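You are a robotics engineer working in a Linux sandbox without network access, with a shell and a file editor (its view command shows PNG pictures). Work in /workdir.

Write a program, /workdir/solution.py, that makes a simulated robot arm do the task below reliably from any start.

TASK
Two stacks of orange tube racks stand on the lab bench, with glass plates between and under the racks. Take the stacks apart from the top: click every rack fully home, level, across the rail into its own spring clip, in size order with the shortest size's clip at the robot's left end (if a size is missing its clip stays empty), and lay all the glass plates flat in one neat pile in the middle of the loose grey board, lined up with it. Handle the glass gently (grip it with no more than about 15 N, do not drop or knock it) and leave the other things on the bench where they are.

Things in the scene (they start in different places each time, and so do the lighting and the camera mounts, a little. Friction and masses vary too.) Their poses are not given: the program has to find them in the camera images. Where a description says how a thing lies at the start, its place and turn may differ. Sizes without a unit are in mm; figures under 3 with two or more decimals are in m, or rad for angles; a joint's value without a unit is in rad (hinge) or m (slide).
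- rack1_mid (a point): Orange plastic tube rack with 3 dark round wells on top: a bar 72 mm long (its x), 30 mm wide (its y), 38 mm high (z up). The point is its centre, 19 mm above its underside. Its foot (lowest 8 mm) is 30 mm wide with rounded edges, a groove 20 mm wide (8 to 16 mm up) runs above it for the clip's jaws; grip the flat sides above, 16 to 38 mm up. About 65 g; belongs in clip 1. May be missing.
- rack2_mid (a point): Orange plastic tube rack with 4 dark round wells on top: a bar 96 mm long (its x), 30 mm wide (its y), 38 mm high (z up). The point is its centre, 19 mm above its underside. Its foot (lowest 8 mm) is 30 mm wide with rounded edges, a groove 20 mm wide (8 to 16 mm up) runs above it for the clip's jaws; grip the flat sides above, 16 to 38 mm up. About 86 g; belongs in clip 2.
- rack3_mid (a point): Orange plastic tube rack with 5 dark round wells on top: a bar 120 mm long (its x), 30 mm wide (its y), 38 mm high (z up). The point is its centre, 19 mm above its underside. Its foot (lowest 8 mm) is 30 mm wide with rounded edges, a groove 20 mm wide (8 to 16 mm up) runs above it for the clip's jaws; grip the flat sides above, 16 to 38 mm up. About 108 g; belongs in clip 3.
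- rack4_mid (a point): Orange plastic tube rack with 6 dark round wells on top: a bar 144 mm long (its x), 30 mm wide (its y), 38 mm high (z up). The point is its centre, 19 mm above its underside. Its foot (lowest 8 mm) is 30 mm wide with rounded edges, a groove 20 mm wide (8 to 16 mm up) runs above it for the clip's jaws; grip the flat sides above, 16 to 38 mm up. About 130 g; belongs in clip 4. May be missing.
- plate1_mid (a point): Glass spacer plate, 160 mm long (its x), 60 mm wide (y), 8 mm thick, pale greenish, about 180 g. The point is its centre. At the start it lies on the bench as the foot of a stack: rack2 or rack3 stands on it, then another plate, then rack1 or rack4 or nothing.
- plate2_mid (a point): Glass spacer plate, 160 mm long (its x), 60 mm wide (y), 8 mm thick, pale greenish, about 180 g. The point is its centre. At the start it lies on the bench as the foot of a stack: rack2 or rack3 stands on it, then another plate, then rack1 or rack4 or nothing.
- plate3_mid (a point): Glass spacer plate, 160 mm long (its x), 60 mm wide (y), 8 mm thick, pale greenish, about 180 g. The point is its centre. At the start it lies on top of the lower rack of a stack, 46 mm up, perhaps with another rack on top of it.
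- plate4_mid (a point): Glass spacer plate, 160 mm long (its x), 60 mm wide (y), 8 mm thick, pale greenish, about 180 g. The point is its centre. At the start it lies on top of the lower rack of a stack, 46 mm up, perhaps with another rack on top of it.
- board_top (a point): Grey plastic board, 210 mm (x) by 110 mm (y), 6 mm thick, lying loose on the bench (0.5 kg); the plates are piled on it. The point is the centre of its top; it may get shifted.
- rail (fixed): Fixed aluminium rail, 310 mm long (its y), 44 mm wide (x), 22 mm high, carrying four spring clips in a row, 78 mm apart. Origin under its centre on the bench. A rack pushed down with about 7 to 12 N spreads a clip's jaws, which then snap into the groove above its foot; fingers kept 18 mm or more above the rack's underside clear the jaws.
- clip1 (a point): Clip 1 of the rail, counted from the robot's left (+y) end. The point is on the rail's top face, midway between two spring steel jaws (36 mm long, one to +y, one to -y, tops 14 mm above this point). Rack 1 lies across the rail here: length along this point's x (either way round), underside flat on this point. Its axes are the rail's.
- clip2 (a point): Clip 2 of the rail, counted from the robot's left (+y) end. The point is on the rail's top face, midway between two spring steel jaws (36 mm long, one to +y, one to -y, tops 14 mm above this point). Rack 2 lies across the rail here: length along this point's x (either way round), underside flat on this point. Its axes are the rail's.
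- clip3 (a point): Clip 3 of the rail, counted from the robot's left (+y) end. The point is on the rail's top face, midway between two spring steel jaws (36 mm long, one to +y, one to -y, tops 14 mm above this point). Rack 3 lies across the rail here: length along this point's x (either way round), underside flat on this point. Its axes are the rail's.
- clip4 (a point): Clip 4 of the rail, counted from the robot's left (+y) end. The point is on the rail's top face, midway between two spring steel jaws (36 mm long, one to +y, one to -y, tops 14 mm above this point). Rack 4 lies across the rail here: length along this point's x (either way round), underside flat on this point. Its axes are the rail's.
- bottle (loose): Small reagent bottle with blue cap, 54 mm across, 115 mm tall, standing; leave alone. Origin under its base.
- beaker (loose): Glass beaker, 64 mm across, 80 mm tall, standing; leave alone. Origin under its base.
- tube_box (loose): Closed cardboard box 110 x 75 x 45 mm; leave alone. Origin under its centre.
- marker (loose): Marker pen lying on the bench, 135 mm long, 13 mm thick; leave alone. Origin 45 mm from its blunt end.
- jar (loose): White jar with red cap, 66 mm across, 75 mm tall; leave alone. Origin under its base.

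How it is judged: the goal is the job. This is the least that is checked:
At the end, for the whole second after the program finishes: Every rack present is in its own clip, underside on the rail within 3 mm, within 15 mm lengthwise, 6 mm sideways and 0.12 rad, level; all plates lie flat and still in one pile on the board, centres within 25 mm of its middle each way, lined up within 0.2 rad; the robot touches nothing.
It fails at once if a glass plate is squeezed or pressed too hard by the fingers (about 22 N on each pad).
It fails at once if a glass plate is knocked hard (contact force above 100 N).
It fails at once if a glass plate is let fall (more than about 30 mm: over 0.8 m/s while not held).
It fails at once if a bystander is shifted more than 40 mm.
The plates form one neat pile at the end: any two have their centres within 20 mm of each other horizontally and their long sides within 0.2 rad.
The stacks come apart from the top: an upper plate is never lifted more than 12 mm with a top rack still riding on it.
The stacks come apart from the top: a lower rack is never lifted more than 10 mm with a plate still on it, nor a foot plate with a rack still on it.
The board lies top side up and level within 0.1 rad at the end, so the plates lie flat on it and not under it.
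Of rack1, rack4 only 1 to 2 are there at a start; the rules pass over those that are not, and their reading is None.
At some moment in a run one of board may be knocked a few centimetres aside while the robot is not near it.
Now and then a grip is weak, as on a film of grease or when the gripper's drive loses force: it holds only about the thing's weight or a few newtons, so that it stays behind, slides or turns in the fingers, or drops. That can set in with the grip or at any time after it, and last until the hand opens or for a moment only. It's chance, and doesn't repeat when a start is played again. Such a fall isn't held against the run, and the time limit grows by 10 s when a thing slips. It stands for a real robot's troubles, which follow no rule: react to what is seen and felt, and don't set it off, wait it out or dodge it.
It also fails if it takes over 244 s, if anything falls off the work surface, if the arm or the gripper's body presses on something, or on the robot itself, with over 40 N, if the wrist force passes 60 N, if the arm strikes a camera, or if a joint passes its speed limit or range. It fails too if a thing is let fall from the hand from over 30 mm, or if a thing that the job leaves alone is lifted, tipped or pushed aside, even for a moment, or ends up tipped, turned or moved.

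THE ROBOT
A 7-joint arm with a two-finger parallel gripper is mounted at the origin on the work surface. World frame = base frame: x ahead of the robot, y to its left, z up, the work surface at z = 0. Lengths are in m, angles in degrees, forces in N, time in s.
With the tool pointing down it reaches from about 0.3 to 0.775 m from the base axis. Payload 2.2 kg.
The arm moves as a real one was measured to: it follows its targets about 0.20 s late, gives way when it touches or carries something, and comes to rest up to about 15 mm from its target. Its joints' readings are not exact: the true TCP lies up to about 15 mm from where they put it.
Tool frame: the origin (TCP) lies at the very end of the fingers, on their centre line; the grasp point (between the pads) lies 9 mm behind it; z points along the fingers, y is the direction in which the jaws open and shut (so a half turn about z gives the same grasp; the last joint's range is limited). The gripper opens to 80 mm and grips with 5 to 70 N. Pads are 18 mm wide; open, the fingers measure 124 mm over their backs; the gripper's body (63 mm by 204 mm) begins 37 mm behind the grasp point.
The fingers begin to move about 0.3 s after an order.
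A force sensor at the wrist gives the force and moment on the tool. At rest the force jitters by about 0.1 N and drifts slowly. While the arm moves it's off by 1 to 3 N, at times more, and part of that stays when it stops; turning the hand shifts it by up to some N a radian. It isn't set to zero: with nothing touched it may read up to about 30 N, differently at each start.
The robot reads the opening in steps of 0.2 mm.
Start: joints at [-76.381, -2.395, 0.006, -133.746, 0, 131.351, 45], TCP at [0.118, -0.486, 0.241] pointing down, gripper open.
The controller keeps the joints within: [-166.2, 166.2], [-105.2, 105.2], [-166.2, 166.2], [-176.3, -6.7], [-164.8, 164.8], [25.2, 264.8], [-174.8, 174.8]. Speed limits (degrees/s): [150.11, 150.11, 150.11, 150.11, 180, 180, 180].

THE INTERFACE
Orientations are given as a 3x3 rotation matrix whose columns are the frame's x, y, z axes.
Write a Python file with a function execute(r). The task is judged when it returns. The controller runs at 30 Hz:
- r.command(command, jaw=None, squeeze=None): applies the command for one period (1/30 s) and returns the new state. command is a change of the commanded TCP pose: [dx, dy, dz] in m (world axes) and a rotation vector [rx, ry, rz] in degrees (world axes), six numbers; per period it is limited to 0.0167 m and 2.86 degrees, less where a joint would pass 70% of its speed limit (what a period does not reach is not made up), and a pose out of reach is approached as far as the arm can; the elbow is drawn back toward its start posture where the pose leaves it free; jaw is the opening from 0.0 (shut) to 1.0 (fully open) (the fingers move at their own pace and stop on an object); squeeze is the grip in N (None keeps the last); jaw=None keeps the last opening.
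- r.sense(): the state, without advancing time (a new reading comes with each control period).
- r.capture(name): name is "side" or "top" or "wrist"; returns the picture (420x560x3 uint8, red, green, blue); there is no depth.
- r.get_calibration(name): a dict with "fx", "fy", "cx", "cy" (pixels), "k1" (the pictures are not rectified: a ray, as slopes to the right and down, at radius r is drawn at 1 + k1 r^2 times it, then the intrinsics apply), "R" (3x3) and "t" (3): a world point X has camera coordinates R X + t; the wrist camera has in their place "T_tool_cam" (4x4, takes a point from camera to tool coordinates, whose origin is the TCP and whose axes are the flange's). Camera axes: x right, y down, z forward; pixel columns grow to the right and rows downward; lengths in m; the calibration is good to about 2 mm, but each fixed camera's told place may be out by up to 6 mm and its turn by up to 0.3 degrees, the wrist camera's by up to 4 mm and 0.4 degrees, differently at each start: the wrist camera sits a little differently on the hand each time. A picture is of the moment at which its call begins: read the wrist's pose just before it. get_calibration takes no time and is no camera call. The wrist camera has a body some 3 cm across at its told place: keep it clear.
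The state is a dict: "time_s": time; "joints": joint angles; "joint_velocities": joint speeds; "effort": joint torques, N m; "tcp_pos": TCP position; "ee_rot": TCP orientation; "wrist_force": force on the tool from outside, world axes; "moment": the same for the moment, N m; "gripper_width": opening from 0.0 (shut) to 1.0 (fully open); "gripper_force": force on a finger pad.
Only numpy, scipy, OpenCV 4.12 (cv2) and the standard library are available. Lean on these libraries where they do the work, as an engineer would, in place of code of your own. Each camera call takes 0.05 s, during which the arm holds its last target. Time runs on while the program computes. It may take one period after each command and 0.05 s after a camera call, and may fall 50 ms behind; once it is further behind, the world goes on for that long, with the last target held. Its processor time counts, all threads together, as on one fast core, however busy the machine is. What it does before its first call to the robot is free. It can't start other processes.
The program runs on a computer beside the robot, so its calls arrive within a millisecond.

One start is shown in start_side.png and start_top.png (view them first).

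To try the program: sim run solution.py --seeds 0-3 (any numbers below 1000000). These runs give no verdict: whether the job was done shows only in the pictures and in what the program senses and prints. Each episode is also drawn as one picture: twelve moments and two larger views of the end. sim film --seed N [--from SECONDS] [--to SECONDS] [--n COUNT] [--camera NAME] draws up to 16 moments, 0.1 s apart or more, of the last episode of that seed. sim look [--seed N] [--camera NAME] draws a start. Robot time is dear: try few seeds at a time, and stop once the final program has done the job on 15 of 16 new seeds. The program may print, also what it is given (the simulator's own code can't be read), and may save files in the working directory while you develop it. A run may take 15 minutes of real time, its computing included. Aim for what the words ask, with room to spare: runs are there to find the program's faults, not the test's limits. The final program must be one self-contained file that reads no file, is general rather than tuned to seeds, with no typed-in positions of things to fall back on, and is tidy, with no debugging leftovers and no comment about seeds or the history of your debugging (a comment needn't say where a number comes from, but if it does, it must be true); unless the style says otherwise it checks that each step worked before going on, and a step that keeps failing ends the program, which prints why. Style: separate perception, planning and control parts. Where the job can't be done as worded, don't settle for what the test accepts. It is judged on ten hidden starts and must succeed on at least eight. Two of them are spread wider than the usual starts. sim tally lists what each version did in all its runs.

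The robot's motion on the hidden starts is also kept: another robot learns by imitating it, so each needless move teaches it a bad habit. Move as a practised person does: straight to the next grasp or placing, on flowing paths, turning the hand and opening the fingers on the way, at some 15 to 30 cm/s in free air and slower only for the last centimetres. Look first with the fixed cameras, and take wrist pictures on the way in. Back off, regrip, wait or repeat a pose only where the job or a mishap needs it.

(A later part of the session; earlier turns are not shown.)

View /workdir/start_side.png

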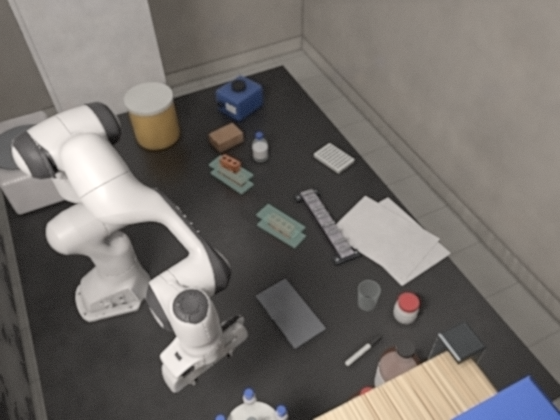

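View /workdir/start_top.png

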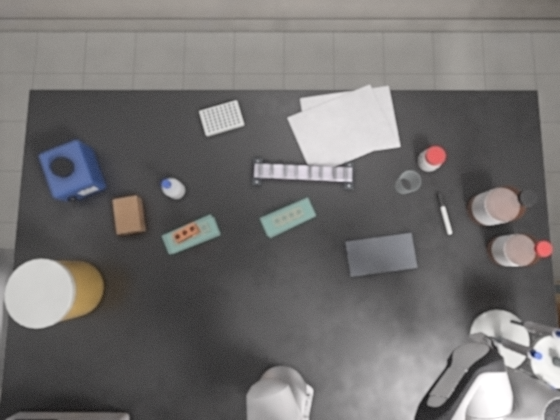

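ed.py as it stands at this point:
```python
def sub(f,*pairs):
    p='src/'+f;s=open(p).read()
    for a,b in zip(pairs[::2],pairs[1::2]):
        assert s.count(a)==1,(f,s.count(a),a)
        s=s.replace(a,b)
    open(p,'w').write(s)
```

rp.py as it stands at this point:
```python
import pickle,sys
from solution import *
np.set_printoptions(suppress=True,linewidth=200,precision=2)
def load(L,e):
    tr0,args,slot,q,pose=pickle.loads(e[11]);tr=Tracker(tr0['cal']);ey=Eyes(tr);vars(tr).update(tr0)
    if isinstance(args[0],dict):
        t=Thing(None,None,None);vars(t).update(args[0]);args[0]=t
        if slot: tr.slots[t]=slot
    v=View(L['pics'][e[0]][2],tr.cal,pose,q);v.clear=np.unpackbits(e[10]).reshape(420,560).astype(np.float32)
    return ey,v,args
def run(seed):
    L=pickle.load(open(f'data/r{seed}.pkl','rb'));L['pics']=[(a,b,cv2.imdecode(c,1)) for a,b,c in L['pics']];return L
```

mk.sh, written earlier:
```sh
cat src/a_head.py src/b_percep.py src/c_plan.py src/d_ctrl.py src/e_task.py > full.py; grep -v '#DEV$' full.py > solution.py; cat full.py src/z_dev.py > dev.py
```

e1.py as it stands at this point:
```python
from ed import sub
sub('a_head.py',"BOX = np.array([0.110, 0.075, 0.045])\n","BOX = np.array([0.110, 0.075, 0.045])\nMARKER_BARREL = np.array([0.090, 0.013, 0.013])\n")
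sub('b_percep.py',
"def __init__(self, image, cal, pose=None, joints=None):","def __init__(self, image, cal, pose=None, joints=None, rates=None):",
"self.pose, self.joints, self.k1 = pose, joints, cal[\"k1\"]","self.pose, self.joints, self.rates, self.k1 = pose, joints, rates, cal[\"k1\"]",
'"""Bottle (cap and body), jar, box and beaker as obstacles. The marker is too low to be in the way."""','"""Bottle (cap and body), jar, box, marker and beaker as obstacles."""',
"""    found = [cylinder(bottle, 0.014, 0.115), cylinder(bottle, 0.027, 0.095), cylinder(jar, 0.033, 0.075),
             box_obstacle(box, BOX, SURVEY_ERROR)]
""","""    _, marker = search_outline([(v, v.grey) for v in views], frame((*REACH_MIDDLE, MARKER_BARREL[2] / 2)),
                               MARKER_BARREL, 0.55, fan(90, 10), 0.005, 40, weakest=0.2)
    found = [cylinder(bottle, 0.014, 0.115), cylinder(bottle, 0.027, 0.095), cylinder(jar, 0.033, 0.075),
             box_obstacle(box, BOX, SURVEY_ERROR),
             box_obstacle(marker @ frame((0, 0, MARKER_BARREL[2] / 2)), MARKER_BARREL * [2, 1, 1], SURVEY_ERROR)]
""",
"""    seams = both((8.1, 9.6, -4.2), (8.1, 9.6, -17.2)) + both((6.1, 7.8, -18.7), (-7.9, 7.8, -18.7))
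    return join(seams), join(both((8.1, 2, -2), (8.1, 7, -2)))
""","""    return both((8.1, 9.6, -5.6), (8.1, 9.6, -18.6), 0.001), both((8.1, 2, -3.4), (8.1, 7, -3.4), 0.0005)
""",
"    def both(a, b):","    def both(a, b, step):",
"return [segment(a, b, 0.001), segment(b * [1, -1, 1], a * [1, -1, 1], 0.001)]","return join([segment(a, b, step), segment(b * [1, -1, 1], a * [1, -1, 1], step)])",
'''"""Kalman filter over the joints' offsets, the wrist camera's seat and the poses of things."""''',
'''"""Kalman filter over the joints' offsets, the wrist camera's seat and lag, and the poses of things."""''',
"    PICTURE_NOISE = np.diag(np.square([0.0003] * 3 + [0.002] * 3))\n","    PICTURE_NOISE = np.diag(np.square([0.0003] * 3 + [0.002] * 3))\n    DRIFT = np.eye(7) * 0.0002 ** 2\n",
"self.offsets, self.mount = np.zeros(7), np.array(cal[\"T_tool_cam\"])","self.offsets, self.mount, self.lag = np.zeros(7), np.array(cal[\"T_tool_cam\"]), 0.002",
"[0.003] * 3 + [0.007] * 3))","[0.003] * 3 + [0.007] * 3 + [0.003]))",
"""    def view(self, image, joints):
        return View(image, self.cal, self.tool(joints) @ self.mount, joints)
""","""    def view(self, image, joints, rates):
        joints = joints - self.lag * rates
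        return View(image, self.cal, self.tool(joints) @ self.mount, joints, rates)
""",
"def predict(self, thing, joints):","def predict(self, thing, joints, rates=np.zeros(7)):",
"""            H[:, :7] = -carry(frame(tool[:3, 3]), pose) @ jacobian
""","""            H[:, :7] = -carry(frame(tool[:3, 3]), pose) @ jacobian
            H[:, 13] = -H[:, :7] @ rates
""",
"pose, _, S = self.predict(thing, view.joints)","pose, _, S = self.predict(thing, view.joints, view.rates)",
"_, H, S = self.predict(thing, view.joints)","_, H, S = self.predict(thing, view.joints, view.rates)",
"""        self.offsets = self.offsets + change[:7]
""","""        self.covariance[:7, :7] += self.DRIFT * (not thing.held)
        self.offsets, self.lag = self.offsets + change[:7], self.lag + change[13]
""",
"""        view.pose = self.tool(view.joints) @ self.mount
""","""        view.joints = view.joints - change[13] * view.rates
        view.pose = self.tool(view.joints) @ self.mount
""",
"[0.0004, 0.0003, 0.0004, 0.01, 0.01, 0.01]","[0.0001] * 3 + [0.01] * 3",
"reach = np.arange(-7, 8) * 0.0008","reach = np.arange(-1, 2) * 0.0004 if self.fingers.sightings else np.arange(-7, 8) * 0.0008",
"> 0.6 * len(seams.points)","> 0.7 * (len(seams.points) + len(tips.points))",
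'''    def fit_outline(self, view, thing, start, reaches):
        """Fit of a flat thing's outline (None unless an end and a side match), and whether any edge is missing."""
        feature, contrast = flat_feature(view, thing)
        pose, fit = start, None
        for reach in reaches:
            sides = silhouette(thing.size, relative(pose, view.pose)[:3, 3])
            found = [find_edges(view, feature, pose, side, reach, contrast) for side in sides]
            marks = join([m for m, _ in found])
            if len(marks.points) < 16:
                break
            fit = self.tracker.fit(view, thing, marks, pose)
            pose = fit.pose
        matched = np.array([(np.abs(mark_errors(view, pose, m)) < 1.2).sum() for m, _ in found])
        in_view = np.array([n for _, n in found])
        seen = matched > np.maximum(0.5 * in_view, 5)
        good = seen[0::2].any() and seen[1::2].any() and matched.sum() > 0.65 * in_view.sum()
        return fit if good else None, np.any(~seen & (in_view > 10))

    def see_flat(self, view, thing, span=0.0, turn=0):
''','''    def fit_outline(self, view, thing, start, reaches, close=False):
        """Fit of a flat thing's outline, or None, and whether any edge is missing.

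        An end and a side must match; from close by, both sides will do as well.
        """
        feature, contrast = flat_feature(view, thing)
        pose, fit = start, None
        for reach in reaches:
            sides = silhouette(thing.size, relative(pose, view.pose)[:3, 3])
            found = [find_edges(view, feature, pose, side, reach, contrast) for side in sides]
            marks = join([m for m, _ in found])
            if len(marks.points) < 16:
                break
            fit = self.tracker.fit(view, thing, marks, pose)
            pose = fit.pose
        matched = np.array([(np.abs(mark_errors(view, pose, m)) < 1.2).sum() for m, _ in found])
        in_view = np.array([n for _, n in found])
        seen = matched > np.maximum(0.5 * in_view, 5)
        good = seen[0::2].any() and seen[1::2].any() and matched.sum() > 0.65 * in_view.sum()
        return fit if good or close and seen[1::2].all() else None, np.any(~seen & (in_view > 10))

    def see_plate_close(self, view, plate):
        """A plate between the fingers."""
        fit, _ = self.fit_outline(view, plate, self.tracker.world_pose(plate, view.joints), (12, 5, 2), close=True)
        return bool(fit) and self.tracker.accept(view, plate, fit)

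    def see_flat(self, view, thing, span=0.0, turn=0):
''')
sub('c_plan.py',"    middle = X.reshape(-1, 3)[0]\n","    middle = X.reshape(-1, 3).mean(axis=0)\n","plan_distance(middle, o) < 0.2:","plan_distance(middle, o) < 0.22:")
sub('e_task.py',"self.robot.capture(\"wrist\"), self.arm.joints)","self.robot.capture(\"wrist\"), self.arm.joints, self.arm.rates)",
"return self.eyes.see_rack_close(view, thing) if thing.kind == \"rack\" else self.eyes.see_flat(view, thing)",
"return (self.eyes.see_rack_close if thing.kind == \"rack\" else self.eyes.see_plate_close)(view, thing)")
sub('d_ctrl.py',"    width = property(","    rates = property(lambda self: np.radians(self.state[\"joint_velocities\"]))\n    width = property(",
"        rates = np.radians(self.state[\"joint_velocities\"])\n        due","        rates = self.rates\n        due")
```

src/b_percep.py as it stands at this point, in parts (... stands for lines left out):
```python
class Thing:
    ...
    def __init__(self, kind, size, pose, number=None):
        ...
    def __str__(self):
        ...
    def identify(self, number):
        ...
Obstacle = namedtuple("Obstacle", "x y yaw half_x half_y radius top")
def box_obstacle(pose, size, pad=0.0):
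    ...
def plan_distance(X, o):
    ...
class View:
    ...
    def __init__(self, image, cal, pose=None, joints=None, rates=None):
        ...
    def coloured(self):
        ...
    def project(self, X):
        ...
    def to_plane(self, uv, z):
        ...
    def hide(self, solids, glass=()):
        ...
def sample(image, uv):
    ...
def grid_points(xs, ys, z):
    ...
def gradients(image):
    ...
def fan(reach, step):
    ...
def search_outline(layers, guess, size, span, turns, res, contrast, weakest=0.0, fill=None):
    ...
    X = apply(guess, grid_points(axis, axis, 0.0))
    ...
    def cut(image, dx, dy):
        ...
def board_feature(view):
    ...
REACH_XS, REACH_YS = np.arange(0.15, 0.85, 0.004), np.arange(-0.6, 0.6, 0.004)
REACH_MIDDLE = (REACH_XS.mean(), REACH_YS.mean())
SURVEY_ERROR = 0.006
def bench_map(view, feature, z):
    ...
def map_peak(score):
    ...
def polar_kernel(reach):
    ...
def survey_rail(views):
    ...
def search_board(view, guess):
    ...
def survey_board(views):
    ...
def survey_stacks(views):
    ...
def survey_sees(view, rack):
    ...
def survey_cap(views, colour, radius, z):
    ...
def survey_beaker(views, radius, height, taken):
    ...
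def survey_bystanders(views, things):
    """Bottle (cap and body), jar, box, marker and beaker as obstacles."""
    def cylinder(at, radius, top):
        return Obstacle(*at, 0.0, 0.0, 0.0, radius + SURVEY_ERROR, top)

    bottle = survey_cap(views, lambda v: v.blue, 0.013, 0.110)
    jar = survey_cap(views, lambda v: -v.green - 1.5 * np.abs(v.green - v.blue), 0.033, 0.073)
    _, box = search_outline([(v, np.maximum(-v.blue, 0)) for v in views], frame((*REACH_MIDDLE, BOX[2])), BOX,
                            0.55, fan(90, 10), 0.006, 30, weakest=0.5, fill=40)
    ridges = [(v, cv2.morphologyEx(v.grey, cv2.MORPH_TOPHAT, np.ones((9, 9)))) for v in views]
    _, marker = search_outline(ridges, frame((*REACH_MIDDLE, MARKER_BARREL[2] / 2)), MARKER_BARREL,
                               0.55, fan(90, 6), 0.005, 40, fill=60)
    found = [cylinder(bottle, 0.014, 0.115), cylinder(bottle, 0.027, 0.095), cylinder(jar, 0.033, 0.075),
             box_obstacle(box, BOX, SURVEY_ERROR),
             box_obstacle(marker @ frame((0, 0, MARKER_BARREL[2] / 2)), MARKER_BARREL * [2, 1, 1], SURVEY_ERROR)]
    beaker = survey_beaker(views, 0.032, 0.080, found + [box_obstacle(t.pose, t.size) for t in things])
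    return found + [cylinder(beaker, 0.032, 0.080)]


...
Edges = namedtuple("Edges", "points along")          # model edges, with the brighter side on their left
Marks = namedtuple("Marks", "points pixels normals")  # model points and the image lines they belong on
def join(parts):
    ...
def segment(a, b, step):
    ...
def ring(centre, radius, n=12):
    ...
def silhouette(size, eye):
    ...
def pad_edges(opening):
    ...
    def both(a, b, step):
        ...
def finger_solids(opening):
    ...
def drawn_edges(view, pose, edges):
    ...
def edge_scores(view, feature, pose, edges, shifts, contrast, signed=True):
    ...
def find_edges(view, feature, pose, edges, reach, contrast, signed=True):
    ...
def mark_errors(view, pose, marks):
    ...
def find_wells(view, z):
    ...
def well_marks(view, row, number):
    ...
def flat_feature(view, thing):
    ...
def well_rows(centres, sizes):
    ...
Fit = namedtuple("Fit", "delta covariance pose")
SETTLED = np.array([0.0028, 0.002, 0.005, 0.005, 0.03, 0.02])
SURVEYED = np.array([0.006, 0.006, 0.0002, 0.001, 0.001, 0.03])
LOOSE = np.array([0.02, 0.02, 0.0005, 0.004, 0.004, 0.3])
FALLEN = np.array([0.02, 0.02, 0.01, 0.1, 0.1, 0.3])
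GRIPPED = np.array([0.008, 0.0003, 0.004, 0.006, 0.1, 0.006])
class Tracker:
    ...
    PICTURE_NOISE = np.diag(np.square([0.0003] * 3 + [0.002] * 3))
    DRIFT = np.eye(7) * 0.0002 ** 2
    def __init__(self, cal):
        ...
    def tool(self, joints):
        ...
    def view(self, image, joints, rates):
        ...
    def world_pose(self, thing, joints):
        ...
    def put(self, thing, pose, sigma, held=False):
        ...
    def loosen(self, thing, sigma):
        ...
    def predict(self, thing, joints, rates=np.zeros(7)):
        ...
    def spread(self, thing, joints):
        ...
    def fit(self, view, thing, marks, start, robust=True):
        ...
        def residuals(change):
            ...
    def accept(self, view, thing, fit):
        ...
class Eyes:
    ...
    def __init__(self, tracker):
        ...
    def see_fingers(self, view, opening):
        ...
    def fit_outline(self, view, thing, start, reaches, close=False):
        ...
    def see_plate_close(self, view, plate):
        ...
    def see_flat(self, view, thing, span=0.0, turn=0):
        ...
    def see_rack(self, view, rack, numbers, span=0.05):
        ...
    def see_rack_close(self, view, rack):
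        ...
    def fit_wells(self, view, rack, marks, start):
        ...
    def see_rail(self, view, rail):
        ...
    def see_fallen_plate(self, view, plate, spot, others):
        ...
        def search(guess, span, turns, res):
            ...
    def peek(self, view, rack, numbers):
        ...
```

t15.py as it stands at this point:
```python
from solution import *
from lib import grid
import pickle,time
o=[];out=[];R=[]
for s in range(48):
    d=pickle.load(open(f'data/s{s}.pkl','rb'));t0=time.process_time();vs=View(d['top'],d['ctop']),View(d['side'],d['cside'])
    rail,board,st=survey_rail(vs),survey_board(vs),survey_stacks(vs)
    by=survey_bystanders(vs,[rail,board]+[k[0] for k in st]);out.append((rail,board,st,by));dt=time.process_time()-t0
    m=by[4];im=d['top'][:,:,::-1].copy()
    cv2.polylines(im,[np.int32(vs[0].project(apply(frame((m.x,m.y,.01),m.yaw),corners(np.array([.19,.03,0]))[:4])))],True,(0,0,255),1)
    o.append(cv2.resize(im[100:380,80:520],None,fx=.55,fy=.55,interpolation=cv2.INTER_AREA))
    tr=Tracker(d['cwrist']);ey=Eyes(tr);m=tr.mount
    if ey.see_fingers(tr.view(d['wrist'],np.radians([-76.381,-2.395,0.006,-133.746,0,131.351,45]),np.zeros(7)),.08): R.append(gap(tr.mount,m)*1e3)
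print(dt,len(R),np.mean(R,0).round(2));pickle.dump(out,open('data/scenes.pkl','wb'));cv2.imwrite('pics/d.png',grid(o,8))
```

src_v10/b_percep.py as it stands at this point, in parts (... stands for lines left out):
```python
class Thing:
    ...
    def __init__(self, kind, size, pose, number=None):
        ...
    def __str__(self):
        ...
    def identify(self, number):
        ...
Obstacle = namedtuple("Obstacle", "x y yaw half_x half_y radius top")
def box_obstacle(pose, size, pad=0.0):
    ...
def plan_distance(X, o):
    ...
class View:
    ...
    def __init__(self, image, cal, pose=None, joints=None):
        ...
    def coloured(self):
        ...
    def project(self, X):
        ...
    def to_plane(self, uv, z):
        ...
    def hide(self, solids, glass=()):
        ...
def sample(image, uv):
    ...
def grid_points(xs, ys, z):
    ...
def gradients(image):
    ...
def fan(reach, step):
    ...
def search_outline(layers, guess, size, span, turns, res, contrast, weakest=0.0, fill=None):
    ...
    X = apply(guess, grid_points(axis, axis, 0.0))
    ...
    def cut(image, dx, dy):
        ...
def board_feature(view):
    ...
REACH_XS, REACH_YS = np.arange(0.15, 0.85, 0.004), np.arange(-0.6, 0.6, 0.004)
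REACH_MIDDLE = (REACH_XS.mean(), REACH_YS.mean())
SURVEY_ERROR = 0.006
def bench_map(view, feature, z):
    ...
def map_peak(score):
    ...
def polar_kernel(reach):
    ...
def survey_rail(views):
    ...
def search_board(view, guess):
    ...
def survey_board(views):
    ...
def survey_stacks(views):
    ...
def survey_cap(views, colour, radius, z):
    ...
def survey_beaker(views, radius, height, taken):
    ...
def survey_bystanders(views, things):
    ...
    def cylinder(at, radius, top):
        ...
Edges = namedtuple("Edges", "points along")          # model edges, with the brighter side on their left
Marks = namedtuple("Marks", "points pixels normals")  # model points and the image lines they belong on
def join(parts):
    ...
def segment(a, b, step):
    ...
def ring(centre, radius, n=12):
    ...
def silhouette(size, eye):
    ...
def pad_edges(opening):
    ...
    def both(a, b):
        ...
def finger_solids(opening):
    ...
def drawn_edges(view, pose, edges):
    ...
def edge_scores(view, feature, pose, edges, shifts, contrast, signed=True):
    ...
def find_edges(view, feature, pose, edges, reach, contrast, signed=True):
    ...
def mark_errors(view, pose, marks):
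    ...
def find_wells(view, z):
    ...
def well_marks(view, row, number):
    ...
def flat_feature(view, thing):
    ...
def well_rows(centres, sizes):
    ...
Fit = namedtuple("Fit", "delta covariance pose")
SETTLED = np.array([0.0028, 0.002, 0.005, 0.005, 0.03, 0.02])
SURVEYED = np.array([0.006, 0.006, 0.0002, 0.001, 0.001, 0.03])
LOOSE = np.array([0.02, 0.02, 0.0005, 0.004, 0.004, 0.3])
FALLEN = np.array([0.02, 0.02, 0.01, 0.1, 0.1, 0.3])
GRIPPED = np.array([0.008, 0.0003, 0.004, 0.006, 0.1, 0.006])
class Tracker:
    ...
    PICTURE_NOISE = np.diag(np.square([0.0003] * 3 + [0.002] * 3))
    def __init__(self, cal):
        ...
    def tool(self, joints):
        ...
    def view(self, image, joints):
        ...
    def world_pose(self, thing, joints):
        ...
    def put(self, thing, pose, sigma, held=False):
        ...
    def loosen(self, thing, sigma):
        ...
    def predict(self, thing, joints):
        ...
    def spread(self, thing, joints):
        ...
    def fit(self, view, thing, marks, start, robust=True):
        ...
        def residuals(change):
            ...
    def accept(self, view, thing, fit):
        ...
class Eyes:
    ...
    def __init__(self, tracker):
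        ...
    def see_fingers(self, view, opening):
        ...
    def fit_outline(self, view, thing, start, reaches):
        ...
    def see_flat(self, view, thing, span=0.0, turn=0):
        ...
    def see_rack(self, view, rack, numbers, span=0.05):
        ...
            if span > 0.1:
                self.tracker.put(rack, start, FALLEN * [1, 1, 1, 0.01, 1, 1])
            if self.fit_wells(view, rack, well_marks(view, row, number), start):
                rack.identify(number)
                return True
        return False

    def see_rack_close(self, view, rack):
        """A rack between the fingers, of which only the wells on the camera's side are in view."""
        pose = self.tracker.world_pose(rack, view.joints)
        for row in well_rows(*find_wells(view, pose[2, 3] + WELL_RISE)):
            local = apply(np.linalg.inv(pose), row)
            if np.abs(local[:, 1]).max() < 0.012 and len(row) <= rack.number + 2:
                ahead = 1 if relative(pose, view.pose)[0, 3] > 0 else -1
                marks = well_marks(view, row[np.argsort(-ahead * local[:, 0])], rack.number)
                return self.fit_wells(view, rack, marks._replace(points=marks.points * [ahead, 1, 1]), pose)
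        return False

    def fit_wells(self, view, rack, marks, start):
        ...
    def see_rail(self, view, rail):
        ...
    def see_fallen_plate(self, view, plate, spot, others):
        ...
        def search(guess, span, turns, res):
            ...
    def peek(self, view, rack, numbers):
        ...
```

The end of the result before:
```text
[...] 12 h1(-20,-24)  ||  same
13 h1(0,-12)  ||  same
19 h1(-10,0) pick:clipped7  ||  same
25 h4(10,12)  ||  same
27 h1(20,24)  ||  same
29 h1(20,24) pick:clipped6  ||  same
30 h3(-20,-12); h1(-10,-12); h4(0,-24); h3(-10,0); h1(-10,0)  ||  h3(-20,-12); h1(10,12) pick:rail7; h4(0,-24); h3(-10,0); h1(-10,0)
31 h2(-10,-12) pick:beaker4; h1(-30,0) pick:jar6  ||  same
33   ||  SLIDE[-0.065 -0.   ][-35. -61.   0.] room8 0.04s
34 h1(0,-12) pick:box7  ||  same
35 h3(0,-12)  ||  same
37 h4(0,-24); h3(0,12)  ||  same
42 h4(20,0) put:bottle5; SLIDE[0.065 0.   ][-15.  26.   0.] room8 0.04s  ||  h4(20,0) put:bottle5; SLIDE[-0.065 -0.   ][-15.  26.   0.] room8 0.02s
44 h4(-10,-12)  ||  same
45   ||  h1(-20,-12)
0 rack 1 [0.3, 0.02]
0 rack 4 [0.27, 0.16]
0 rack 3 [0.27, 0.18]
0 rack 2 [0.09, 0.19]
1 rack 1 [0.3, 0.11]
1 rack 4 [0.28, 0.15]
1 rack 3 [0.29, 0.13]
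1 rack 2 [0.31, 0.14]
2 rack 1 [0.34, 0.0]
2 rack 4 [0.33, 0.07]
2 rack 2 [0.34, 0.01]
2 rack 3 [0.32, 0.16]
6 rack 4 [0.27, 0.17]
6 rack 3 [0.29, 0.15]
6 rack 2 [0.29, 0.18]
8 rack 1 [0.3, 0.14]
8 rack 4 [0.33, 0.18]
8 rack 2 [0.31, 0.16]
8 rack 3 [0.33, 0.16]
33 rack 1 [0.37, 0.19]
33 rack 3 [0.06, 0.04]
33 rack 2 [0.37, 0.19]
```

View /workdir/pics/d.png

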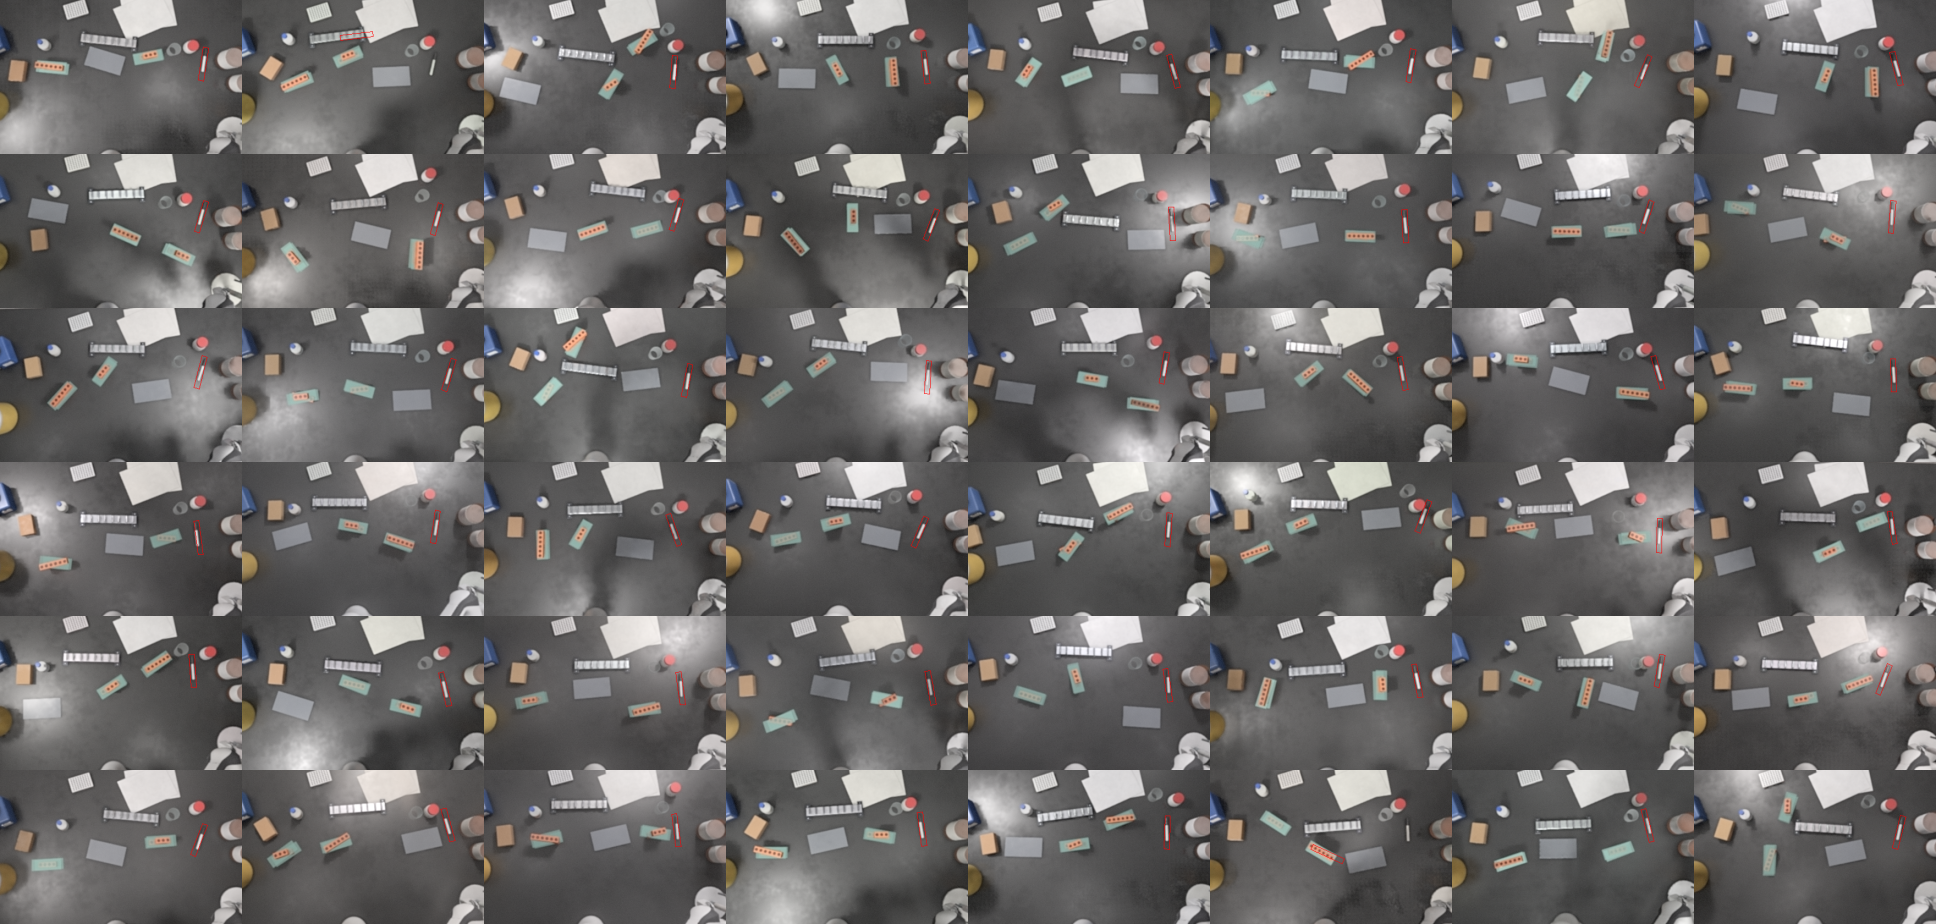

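```bash
cd /workdir && cat > e3.py <<'E'
from ed import sub
sub('b_percep.py',"""    ridges = [(v, cv2.morphologyEx(v.grey, cv2.MORPH_TOPHAT, np.ones((9, 9)))) for v in views]
    _, marker = search_outline(ridges,""","""    ridges = cv2.morphologyEx(views[0].grey, cv2.MORPH_TOPHAT, np.ones((9, 9)))
    _, marker = search_outline([(views[0], ridges)],""",
"""frame((*REACH_MIDDLE, MARKER_BARREL[2] / 2)), MARKER_BARREL,
                               0.55,""","""frame((*REACH_MIDDLE, MARKER_BARREL[2] / 2)),
                               MARKER_BARREL, 0.55,""")
E
python3 e3.py; sh mk.sh; python3 t15.py; python3 - <<'E'
from rp import *
sc=pickle.load(open('data/scenes.pkl','rb'))
print([(i,round(s[3][4].x,2),round(s[3][4].y,2)) for i,s in enumerate(sc) if not(.4<s[3][4].x<.6 and s[3][4].y<-.3)])
for s in (0,2,6,8,33):
    L=run(s);racks={}
    for e in L['ev']:
        if e[2]=='see_rack_close': racks[e[3]]=e[6][0]
    for n,p,z in racks.values():
        print(s,n,[[round(search_outline([(v,-v.green)],p@d,z,.01,fan(2,2),.002,10,weakest=.5,fill=40)[0],2) for d in (np.eye(4),frame((.025,0,0)),frame((0,0,0),.3))] for v in (View(L['end_'+c],L['cal'][c]) for c in('top','side'))])
rail,board,st,by=sc[6]
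S=Scene(rail,board,st,by)
for k in (2,3,4): S.clipped.append(Thing('rack',RACK[k],S.seat(k),k))
i=int(np.argmax([k[0].pose[0,3] for k in st]));p=st[i][0];S.stacks=[[p]]
obs=S.obstacles(but=p);print(p.pose[:2,3],yaw_of(p.pose))
for o in obs: print(np.array(o),clearance(apply(p.pose,underside(PLATE)),[o])*1e3,[float(clearance(apply(p.pose@grasp_frame('plate',Grasp(e*.065,e*l),0),hand_points(.08)),[o])*1e3//1) for e in(-1,1) for l in (0,.2,.42)])
E
```

```text
0.36951218000000097 48 [-0.07  1.   -0.92  0.   -0.08 -0.36]
[]
0 rack 1 [[1.14, 0.77, 1.03], [0.09, 0.06, 0.08]]
0 rack 4 [[1.09, 0.67, 0.73], [0.9, 0.5, 0.8]]
0 rack 3 [[1.09, 0.82, 0.91], [0.96, 0.51, 0.88]]
0 rack 2 [[0.41, 0.38, 0.38], [0.92, 0.56, 0.85]]
2 rack 1 [[1.21, 0.77, 1.08], [0.01, 0.01, 0.01]]
2 rack 4 [[1.2, 0.84, 0.86], [0.55, 0.42, 0.61]]
2 rack 2 [[1.21, 0.84, 1.04], [0.03, 0.0, 0.0]]
2 rack 3 [[1.18, 0.83, 0.94], [0.86, 0.61, 0.89]]
6 rack 4 [[1.11, 0.64, 0.74], [0.94, 0.66, 0.84]]
6 rack 3 [[1.14, 0.64, 0.89], [0.91, 0.67, 0.86]]
6 rack 2 [[1.12, 0.7, 0.99], [0.97, 0.7, 0.92]]
8 rack 1 [[1.14, 0.81, 1.01], [0.81, 0.74, 0.84]]
8 rack 4 [[1.2, 0.75, 0.83], [0.92, 0.62, 0.77]]
8 rack 2 [[1.16, 0.76, 0.99], [0.87, 0.58, 0.8]]
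8 rack 3 [[1.19, 0.76, 0.95], [0.89, 0.59, 0.78]]
33 rack 1 [[1.24, 0.91, 1.11], [0.97, 0.93, 0.92]]
33 rack 3 [[0.38, 0.4, 0.45], [0.42, 0.44, 0.45]]
33 rack 2 [[1.23, 0.68, 1.05], [0.95, 0.51, 0.81]]
[ 0.64 -0.24] -0.3141592653589793
[0.66 0.35 0.   0.   0.   0.02 0.12] 8.0 [8.0, 8.0, 8.0, 8.0, 8.0, 8.0]
[0.66 0.35 0.   0.   0.   0.03 0.1 ] 8.0 [8.0, 8.0, 8.0, 8.0, 8.0, 8.0]
[ 0.67 -0.41  0.    0.    0.    0.04  0.07] 8.0 [8.0, 8.0, 8.0, 8.0, 8.0, 8.0]
[ 0.51  0.44 -0.17  0.06  0.04  0.01  0.04] 8.0 [8.0, 8.0, 8.0, 8.0, 8.0, 8.0]
[ 0.5  -0.46 -0.42  0.09  0.01  0.01  0.01] 8.0 [8.0, 8.0, 8.0, 8.0, 8.0, 8.0]
[ 0.59 -0.36  0.    0.    0.    0.04  0.08] 8.0 [-8.0, -2.0, 8.0, 8.0, 8.0, 8.0]
[ 0.69 -0.02 -0.04  0.02  0.15  0.    0.04] 8.0 [8.0, 8.0, 8.0, 8.0, 8.0, 8.0]
[ 0.69  0.02 -0.04  0.05  0.01  0.    0.06] 8.0 [8.0, 8.0, 8.0, 8.0, 8.0, 8.0]
[ 0.69 -0.05 -0.04  0.06  0.01  0.    0.06] 8.0 [8.0, 8.0, 8.0, 8.0, 8.0, 8.0]
[ 0.68 -0.13 -0.04  0.07  0.01  0.    0.06] 8.0 [-12.0, -5.0, 0.0, 5.0, 8.0, 8.0]
[ 0.39  0.2  -1.36  0.1   0.06  0.    0.01] 8.0 [8.0, 8.0, 8.0, 8.0, 8.0, 8.0]
```

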